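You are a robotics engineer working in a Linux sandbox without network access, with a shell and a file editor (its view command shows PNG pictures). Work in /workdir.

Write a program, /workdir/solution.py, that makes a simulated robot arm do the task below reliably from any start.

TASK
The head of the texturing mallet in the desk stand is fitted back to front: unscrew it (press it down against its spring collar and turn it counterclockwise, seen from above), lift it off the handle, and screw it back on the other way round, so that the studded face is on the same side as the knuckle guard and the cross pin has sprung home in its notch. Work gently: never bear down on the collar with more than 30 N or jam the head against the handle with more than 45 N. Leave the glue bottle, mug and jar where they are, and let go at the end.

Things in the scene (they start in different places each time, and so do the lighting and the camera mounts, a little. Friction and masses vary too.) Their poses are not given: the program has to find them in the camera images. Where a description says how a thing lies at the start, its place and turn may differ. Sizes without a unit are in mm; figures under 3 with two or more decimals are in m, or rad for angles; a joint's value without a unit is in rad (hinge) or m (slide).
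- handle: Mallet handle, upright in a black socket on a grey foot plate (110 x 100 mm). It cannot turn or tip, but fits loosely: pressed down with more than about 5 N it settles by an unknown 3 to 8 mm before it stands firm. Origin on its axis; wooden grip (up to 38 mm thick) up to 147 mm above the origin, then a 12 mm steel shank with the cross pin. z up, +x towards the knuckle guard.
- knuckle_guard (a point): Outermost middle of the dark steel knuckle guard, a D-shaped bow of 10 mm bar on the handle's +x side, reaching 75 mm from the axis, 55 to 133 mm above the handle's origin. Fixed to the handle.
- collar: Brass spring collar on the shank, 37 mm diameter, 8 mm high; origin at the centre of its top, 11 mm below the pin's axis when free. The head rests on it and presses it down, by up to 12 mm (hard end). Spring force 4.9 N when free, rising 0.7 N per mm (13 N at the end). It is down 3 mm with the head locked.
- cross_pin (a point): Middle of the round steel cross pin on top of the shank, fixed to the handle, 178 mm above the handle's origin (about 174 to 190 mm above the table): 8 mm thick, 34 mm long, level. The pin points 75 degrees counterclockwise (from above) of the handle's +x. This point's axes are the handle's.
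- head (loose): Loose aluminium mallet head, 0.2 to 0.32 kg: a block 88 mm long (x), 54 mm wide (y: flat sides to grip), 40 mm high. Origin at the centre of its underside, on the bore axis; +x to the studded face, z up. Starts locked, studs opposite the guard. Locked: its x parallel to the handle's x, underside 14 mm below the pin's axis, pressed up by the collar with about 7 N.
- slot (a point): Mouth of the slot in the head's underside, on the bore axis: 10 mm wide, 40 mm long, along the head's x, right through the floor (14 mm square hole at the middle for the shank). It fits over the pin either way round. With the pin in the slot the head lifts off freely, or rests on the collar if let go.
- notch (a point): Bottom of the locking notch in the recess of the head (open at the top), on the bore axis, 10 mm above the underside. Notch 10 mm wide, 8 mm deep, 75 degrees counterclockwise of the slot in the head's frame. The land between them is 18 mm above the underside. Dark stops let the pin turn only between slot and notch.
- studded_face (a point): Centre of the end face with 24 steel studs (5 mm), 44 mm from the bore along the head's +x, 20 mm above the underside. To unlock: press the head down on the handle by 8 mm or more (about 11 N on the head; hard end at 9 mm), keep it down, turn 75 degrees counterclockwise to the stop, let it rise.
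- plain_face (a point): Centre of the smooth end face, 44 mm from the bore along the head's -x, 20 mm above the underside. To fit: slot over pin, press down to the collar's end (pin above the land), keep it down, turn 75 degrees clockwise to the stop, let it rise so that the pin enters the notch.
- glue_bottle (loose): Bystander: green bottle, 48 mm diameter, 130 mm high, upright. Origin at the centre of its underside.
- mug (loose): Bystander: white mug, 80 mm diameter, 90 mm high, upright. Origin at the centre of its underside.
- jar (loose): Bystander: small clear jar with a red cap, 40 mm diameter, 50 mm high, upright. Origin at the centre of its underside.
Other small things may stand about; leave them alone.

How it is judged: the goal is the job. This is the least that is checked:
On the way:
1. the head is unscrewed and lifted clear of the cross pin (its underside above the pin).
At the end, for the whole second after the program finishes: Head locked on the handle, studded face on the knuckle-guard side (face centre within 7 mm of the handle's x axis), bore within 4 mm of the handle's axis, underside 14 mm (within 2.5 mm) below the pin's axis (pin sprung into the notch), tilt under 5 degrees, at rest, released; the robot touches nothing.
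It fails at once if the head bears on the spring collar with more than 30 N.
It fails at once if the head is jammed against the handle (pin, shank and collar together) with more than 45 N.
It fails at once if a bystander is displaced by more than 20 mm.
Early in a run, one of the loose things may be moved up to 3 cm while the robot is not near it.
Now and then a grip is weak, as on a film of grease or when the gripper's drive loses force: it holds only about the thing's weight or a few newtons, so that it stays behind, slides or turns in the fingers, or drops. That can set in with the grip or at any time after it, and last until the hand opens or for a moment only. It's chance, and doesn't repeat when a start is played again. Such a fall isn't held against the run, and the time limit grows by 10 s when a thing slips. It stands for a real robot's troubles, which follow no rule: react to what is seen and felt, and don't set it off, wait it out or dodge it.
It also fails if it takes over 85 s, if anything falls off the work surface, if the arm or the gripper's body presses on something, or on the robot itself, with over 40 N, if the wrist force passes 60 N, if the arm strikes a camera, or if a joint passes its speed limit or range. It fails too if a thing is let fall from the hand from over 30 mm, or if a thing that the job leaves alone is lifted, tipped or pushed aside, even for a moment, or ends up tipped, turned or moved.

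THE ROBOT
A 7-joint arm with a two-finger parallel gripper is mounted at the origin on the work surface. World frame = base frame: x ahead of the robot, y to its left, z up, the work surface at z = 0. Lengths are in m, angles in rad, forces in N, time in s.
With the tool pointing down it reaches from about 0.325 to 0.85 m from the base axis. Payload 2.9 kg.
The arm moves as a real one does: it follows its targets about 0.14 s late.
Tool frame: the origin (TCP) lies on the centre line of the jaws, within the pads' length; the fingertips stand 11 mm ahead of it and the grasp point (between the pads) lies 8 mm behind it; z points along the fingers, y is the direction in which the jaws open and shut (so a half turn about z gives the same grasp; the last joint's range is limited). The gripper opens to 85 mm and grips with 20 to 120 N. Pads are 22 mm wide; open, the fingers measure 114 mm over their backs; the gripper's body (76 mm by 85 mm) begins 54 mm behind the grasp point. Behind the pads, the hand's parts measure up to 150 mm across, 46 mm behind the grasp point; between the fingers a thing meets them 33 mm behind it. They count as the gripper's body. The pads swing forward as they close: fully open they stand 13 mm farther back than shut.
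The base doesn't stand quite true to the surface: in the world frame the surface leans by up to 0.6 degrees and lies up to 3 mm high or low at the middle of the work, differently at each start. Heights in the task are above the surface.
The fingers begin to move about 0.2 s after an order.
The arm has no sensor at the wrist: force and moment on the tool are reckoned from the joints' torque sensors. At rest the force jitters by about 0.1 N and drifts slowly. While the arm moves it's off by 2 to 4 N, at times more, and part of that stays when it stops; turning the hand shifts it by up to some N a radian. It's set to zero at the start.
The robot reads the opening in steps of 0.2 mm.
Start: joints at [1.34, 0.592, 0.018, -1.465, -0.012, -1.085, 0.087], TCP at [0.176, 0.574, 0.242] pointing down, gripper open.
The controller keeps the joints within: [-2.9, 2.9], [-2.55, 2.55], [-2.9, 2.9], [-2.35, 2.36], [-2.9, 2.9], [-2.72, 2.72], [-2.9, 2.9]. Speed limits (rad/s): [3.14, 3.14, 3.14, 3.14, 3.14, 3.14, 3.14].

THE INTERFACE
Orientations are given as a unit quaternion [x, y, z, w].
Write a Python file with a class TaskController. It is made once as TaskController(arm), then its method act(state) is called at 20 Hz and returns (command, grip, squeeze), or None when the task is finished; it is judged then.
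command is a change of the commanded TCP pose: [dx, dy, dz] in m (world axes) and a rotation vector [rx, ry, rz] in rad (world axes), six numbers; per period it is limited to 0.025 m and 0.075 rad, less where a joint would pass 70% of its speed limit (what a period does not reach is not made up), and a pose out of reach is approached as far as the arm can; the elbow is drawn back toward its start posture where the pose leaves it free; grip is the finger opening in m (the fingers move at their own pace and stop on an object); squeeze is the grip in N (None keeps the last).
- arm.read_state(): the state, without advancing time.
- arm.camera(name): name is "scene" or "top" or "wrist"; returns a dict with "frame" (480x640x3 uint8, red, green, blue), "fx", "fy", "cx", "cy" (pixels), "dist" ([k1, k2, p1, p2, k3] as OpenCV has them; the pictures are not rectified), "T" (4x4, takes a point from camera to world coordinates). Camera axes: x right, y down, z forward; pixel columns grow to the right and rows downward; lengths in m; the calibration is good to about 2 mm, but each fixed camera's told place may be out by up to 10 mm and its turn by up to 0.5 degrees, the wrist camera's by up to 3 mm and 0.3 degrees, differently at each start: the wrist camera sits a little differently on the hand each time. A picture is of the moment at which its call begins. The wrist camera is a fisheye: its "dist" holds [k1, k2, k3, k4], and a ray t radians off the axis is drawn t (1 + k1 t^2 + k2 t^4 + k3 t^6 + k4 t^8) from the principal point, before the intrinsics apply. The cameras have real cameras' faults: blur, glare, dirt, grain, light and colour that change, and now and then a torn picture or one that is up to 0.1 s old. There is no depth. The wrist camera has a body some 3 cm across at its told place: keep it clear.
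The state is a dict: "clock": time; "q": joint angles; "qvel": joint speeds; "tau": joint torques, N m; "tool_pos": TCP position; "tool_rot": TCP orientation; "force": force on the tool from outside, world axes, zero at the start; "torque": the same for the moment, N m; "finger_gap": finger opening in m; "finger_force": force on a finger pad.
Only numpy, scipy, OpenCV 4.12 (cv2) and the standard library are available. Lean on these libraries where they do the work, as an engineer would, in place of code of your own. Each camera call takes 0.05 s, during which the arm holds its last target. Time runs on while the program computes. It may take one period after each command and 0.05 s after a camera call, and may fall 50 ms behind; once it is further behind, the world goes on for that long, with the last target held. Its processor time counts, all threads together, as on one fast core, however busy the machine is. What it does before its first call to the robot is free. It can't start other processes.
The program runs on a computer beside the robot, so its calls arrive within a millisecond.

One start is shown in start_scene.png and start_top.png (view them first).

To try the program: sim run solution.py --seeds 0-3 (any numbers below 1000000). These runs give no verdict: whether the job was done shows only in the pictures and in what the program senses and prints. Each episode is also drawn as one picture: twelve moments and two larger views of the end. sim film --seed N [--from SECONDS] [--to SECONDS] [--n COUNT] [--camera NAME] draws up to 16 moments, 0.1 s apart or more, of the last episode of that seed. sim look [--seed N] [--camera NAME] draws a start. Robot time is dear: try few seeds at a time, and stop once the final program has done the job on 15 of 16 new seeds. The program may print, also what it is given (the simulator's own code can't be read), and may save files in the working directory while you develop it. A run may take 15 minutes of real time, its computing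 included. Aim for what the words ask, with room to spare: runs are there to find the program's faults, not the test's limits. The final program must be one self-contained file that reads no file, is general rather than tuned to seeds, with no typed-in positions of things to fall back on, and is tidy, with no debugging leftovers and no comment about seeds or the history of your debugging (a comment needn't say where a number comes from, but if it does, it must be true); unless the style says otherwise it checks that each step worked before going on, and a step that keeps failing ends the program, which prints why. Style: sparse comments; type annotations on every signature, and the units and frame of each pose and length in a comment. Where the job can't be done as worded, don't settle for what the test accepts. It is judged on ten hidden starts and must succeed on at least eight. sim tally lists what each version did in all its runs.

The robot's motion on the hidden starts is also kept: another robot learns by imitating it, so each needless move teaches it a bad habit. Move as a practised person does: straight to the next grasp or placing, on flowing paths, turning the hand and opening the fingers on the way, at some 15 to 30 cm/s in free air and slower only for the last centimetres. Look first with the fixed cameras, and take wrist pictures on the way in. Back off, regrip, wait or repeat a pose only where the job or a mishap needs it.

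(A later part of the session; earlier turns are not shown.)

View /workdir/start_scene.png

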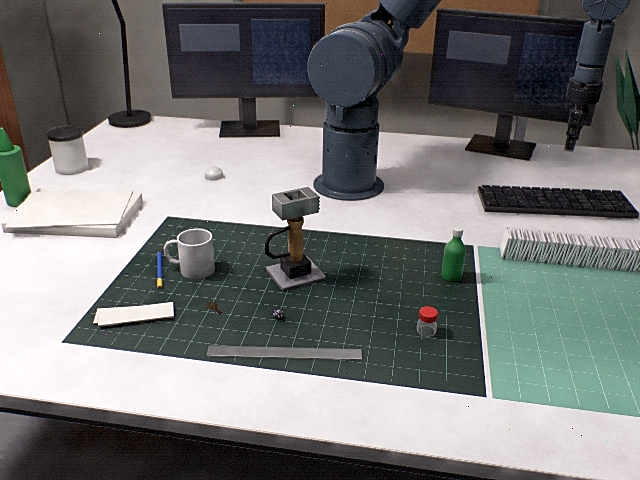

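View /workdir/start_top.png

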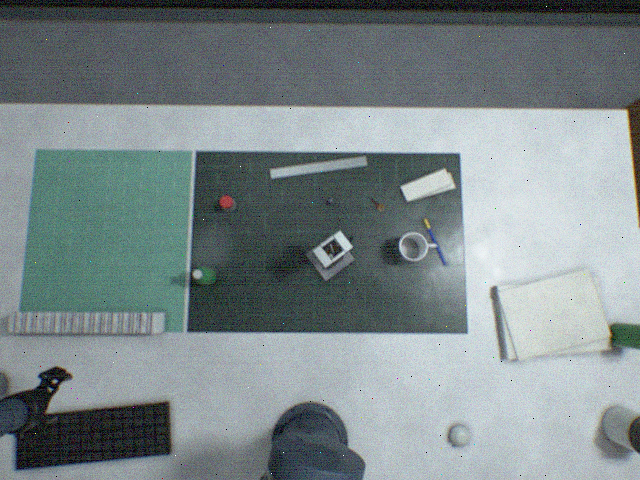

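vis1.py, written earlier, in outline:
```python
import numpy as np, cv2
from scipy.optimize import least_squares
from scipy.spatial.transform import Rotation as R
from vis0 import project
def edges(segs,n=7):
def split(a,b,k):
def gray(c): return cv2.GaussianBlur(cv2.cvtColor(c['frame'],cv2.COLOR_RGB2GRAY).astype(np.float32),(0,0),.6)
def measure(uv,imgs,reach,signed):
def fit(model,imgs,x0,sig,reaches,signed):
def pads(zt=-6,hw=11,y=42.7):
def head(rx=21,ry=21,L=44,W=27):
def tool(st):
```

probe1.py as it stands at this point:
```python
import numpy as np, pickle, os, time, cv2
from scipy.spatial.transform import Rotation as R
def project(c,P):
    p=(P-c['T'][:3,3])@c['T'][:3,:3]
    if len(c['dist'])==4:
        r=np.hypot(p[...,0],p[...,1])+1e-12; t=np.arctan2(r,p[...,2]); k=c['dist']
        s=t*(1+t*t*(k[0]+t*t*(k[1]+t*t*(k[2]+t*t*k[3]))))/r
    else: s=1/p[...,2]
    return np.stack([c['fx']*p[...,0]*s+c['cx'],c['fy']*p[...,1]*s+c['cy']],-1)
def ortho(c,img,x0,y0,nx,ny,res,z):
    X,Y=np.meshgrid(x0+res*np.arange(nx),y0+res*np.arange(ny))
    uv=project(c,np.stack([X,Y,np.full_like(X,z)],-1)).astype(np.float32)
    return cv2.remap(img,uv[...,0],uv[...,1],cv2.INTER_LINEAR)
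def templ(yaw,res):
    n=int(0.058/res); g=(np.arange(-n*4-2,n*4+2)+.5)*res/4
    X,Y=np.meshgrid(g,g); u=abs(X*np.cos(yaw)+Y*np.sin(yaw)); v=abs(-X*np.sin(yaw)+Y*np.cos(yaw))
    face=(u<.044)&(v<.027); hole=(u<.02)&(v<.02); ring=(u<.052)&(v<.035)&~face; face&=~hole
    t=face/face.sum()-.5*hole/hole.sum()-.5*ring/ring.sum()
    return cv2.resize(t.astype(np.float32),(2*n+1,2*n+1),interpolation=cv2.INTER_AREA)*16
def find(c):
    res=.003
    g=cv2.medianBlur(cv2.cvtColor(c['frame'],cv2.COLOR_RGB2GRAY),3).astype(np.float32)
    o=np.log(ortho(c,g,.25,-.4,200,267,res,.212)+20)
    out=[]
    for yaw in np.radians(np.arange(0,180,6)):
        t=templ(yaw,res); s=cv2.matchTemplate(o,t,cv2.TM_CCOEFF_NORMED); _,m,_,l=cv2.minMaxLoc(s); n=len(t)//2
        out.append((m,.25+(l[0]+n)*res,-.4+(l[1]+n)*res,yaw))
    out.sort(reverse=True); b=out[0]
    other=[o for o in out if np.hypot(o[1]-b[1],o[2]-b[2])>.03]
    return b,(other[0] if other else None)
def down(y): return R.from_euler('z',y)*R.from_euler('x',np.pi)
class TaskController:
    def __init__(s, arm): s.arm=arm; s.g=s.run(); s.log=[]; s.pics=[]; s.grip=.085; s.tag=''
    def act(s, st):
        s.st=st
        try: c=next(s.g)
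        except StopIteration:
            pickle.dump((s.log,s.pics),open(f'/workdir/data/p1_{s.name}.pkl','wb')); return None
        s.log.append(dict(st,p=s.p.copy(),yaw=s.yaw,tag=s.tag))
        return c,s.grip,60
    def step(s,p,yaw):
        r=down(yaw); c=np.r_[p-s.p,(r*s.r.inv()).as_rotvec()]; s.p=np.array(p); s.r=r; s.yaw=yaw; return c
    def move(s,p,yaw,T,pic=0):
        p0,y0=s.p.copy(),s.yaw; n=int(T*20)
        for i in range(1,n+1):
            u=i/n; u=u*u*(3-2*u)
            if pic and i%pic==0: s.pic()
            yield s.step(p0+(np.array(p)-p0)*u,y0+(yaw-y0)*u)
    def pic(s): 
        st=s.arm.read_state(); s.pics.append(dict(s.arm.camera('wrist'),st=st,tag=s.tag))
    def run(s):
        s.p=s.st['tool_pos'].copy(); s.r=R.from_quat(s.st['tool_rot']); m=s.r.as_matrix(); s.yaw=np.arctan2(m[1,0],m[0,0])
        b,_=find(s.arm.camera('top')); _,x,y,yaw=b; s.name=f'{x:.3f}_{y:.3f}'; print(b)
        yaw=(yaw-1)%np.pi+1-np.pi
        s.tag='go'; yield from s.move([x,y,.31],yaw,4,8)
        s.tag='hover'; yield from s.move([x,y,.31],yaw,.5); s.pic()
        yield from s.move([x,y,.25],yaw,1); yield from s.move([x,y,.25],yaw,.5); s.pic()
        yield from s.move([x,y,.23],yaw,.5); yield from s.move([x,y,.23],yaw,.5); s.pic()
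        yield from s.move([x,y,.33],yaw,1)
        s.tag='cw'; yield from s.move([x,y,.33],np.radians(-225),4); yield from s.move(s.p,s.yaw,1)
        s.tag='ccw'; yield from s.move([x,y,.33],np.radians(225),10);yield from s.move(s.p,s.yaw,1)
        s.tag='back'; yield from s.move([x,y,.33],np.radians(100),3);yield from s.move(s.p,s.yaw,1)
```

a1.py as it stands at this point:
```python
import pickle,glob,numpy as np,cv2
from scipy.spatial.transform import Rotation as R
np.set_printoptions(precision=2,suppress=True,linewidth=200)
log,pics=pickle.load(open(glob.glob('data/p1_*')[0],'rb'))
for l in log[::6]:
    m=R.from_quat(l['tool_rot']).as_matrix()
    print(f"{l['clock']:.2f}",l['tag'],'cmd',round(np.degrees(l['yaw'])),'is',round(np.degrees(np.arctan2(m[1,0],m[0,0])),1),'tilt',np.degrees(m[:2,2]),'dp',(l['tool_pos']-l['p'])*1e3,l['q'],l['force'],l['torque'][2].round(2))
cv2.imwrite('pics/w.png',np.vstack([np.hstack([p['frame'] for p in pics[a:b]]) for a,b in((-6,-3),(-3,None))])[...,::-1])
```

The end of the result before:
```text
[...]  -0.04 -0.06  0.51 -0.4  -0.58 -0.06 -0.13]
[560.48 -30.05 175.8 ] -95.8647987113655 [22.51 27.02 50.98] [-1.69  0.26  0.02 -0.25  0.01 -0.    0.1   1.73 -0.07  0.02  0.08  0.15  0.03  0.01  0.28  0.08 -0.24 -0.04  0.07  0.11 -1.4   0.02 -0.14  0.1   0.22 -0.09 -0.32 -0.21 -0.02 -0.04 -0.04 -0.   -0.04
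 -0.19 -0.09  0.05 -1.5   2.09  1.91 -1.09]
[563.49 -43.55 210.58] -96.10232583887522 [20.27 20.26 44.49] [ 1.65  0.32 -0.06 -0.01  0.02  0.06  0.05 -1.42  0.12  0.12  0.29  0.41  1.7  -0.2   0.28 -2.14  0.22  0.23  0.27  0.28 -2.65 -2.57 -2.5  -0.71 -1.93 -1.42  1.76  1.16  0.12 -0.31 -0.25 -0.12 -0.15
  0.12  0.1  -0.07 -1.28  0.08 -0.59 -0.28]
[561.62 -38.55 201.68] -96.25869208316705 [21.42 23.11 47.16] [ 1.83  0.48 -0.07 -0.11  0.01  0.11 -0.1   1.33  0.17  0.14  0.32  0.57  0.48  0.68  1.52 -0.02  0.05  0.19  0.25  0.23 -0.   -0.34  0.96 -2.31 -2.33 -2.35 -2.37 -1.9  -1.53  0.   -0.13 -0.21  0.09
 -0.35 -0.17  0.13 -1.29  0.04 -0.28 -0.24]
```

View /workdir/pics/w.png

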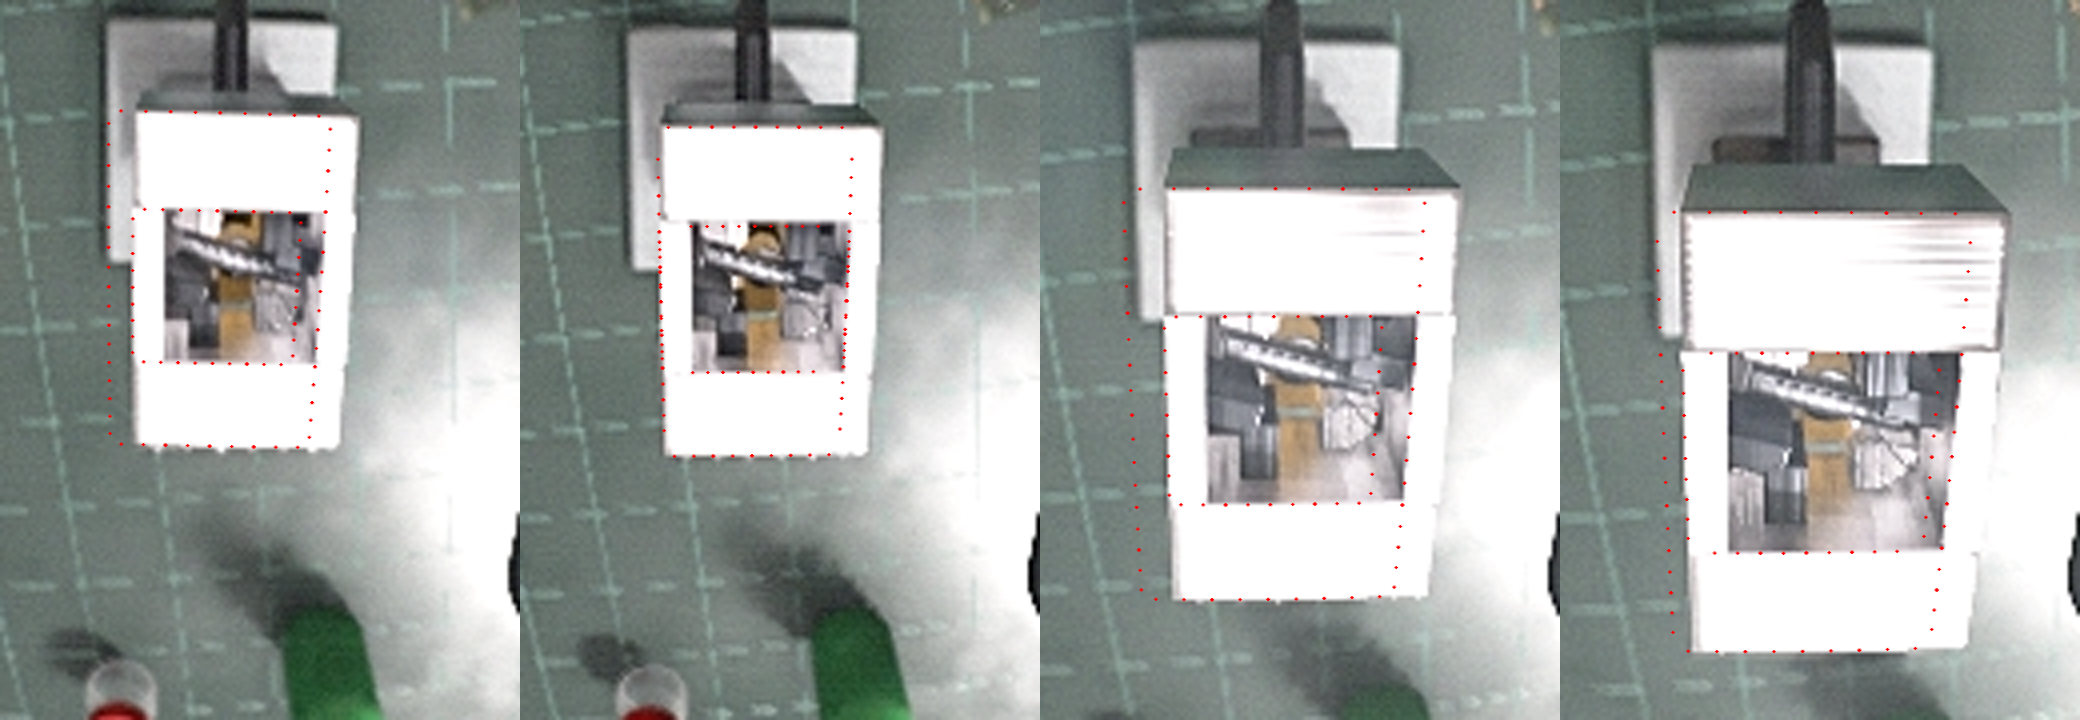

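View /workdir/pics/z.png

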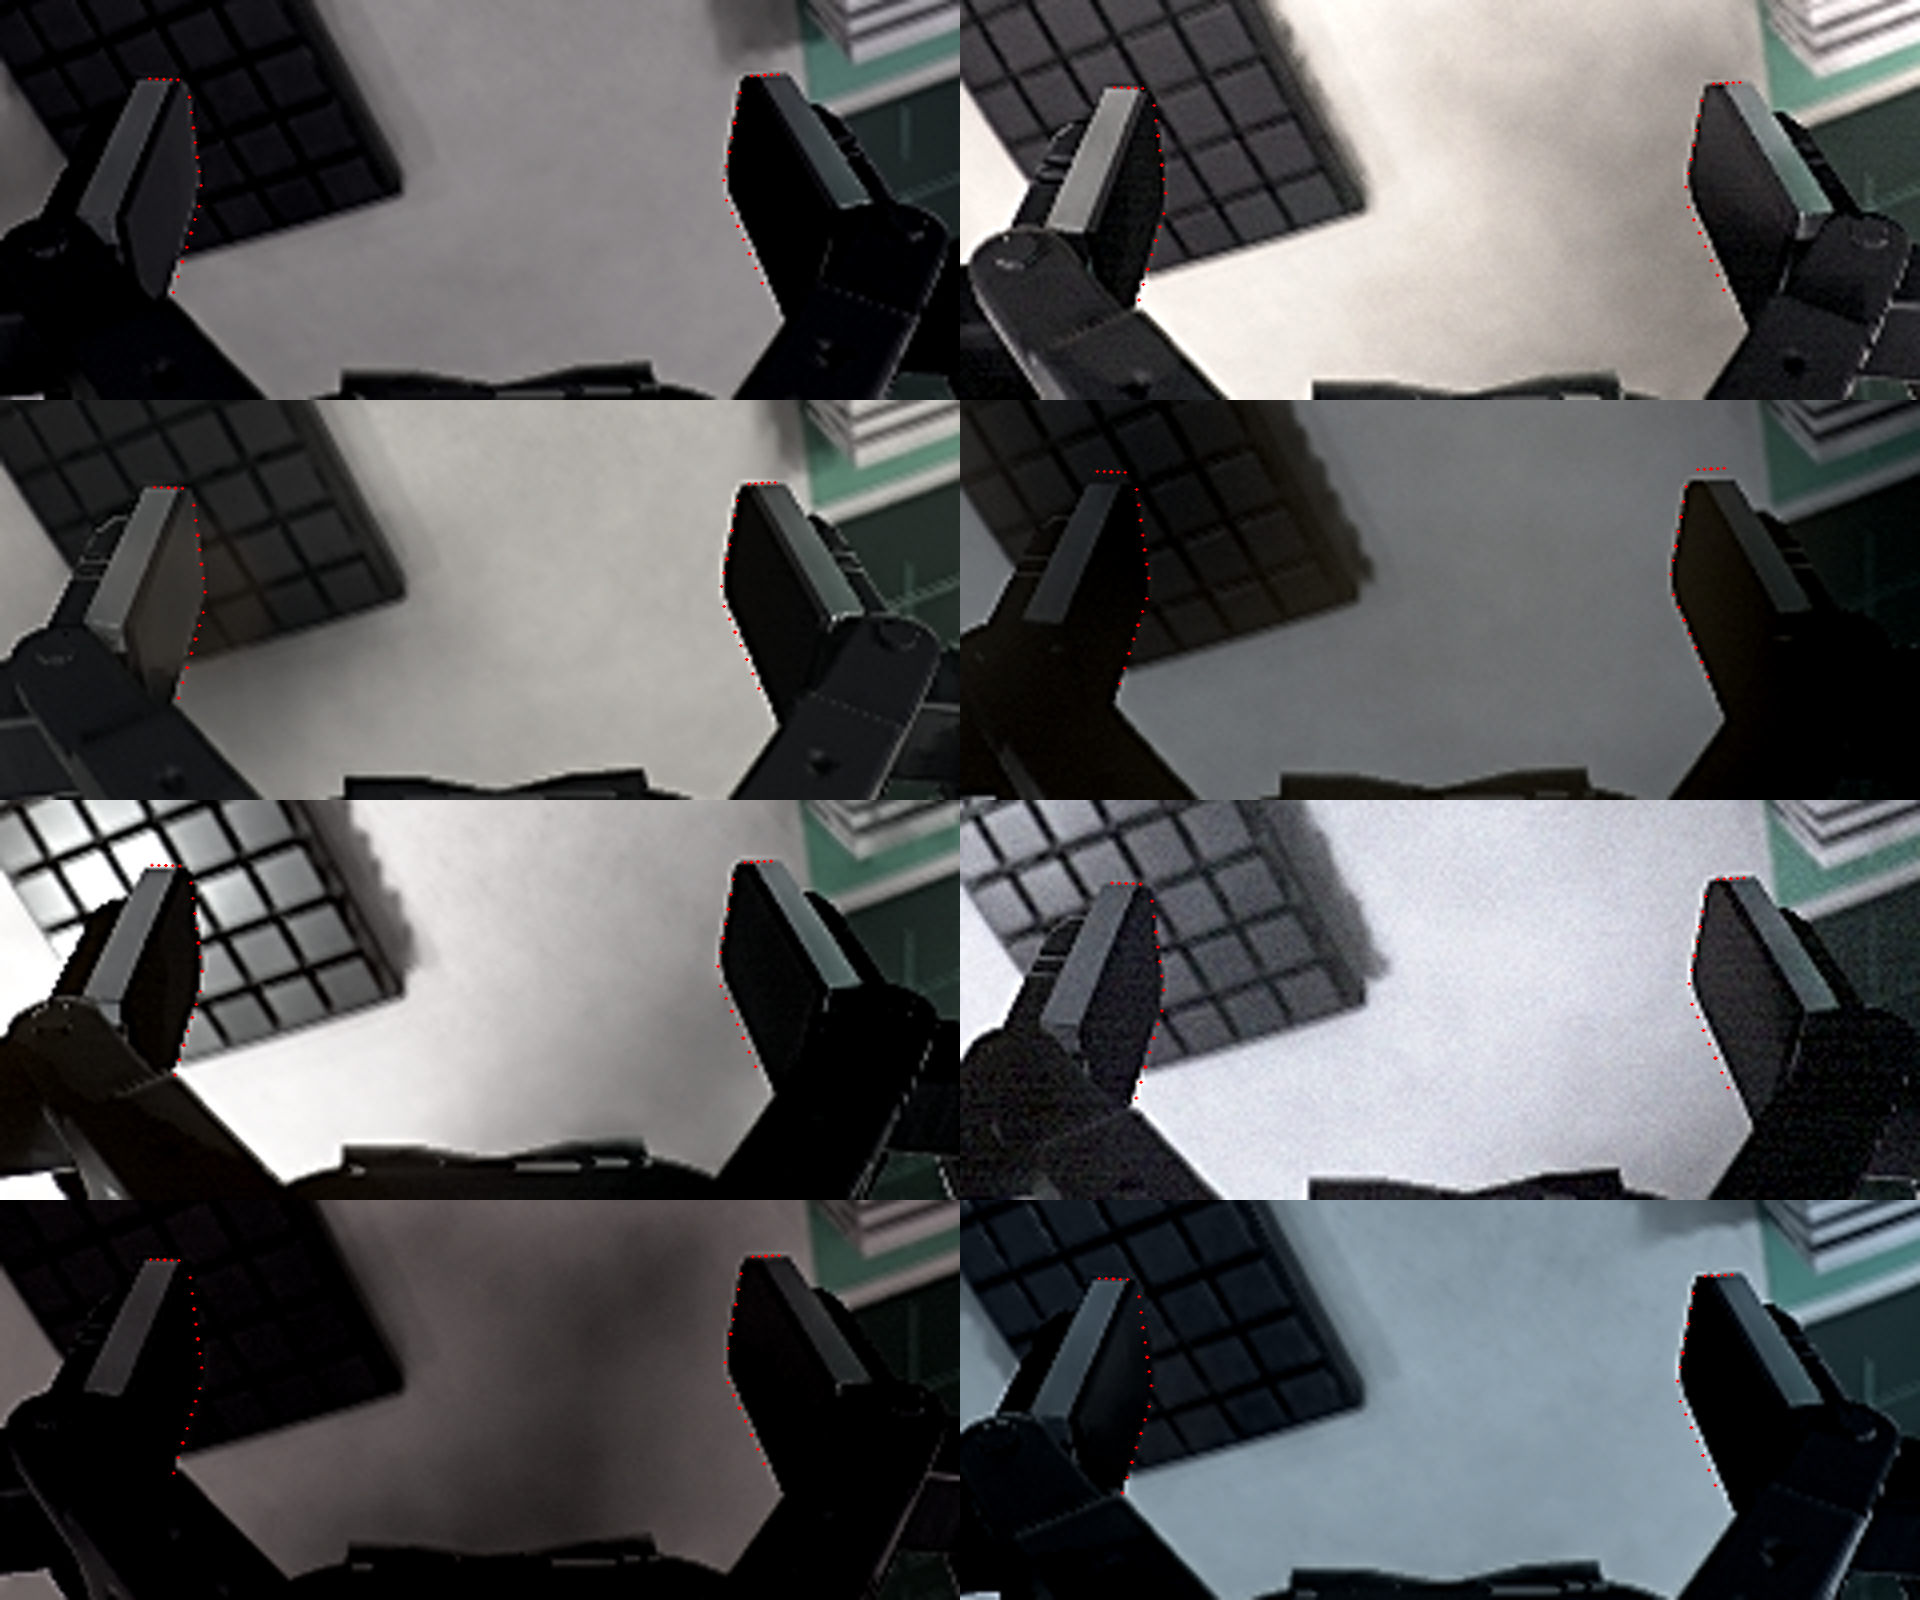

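```bash
cd /workdir; python3 - <<'E'
s=open('probe1.py').read()
s=s[:s.index("        s.p=s.st['tool_pos']")].replace("p1_{s.name}","p3_{s.name}")
s+='''        s.p=np.array([0.17602,0.57343,0.24219]); s.yaw=np.arctan2(.956145,.292895); s.r=down(s.yaw)
        s.top=s.arm.camera('top'); b,_=find(s.top); _,x,y,yaw=b; s.name=f'{x:.3f}_{y:.3f}'; print(b)
        s.pics.append(dict(s.top,tag='top',b=b))
        yaw=(yaw-1)%np.pi+1-np.pi
        s.tag='go'; yield from s.move([x,y,.30],yaw,3.5,6)
        s.tag='a'
        for z in (.30,.26,.23):
            yield from s.move([x,y,z],yaw,.5); yield from s.move([x,y,z],yaw,.4); s.pic()
        s.tag='b'; yield from s.move([x,y,.26],yaw,.5); yield from s.move([x,y,.26],yaw+np.pi,3.3)
        for z in (.26,.23):
            yield from s.move([x,y,z],s.yaw,.5); yield from s.move([x,y,z],s.yaw,.4); s.pic()
'''
open('probe3.py','w').write(s)
E
sim run probe3.py --seeds 8-13 | grep -v drawn; cat > a10.py <<'E'
import pickle,glob
from vis1 import *
rows=[]
for fn in sorted(glob.glob('data/p3_*')):
    log,pics=pickle.load(open(fn,'rb'))
    rows.append(np.hstack([cv2.resize(p['frame'][150:350,220:440],None,fx=1.45,fy=1.45) for p in pics[-6:]]))
cv2.imwrite('pics/w.png',np.vstack(rows)[...,::-1])
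E
python3 a10.py
```

View /workdir/pics/w.png

```text
seed 8: ran (13.95 s)
  peaks (forces smoothed over 0.04 s; joint_speed as a share of its limit): {'wrist_N': 1.81, 'joint_speed': 0.43}
  printed:
    (0.5983877182006836, 0.496, 0.055999999999999994, np.float64(2.4085543677521746))
seed 9: ran (13.95 s)
  peaks (forces smoothed over 0.04 s; joint_speed as a share of its limit): {'wrist_N': 2.29, 'joint_speed': 0.42}
  printed:
    (0.6531402468681335, 0.643, -0.019000000000000017, np.float64(2.4085543677521746))
seed 10: ran (13.95 s)
  peaks (forces smoothed over 0.04 s; joint_speed as a share of its limit): {'wrist_N': 2.18, 'joint_speed': 0.42}
  printed:
    (0.670983076095581, 0.544, -0.028000000000000025, np.float64(1.5707963267948966))
seed 11: ran (13.95 s)
  peaks (forces smoothed over 0.04 s; joint_speed as a share of its limit): {'wrist_N': 2.22, 'joint_speed': 0.42}
  printed:
    (0.643632173538208, 0.5800000000000001, -0.067, np.float64(1.4660765716752369))
seed 12: ran (13.95 s)
  peaks (forces smoothed over 0.04 s; joint_speed as a share of its limit): {'wrist_N': 1.78, 'joint_speed': 0.43}
  printed:
    (0.6451700329780579, 0.508, 0.08599999999999997, np.float64(1.6755160819145565))
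seed 13: ran (13.95 s)
  peaks (forces smoothed over 0.04 s; joint_speed as a share of its limit): {'wrist_N': 1.66, 'joint_speed': 0.43}
  printed:
    (0.698630154132843, 0.481, 0.09499999999999997, np.float64(1.7802358370342162))
6 run
```

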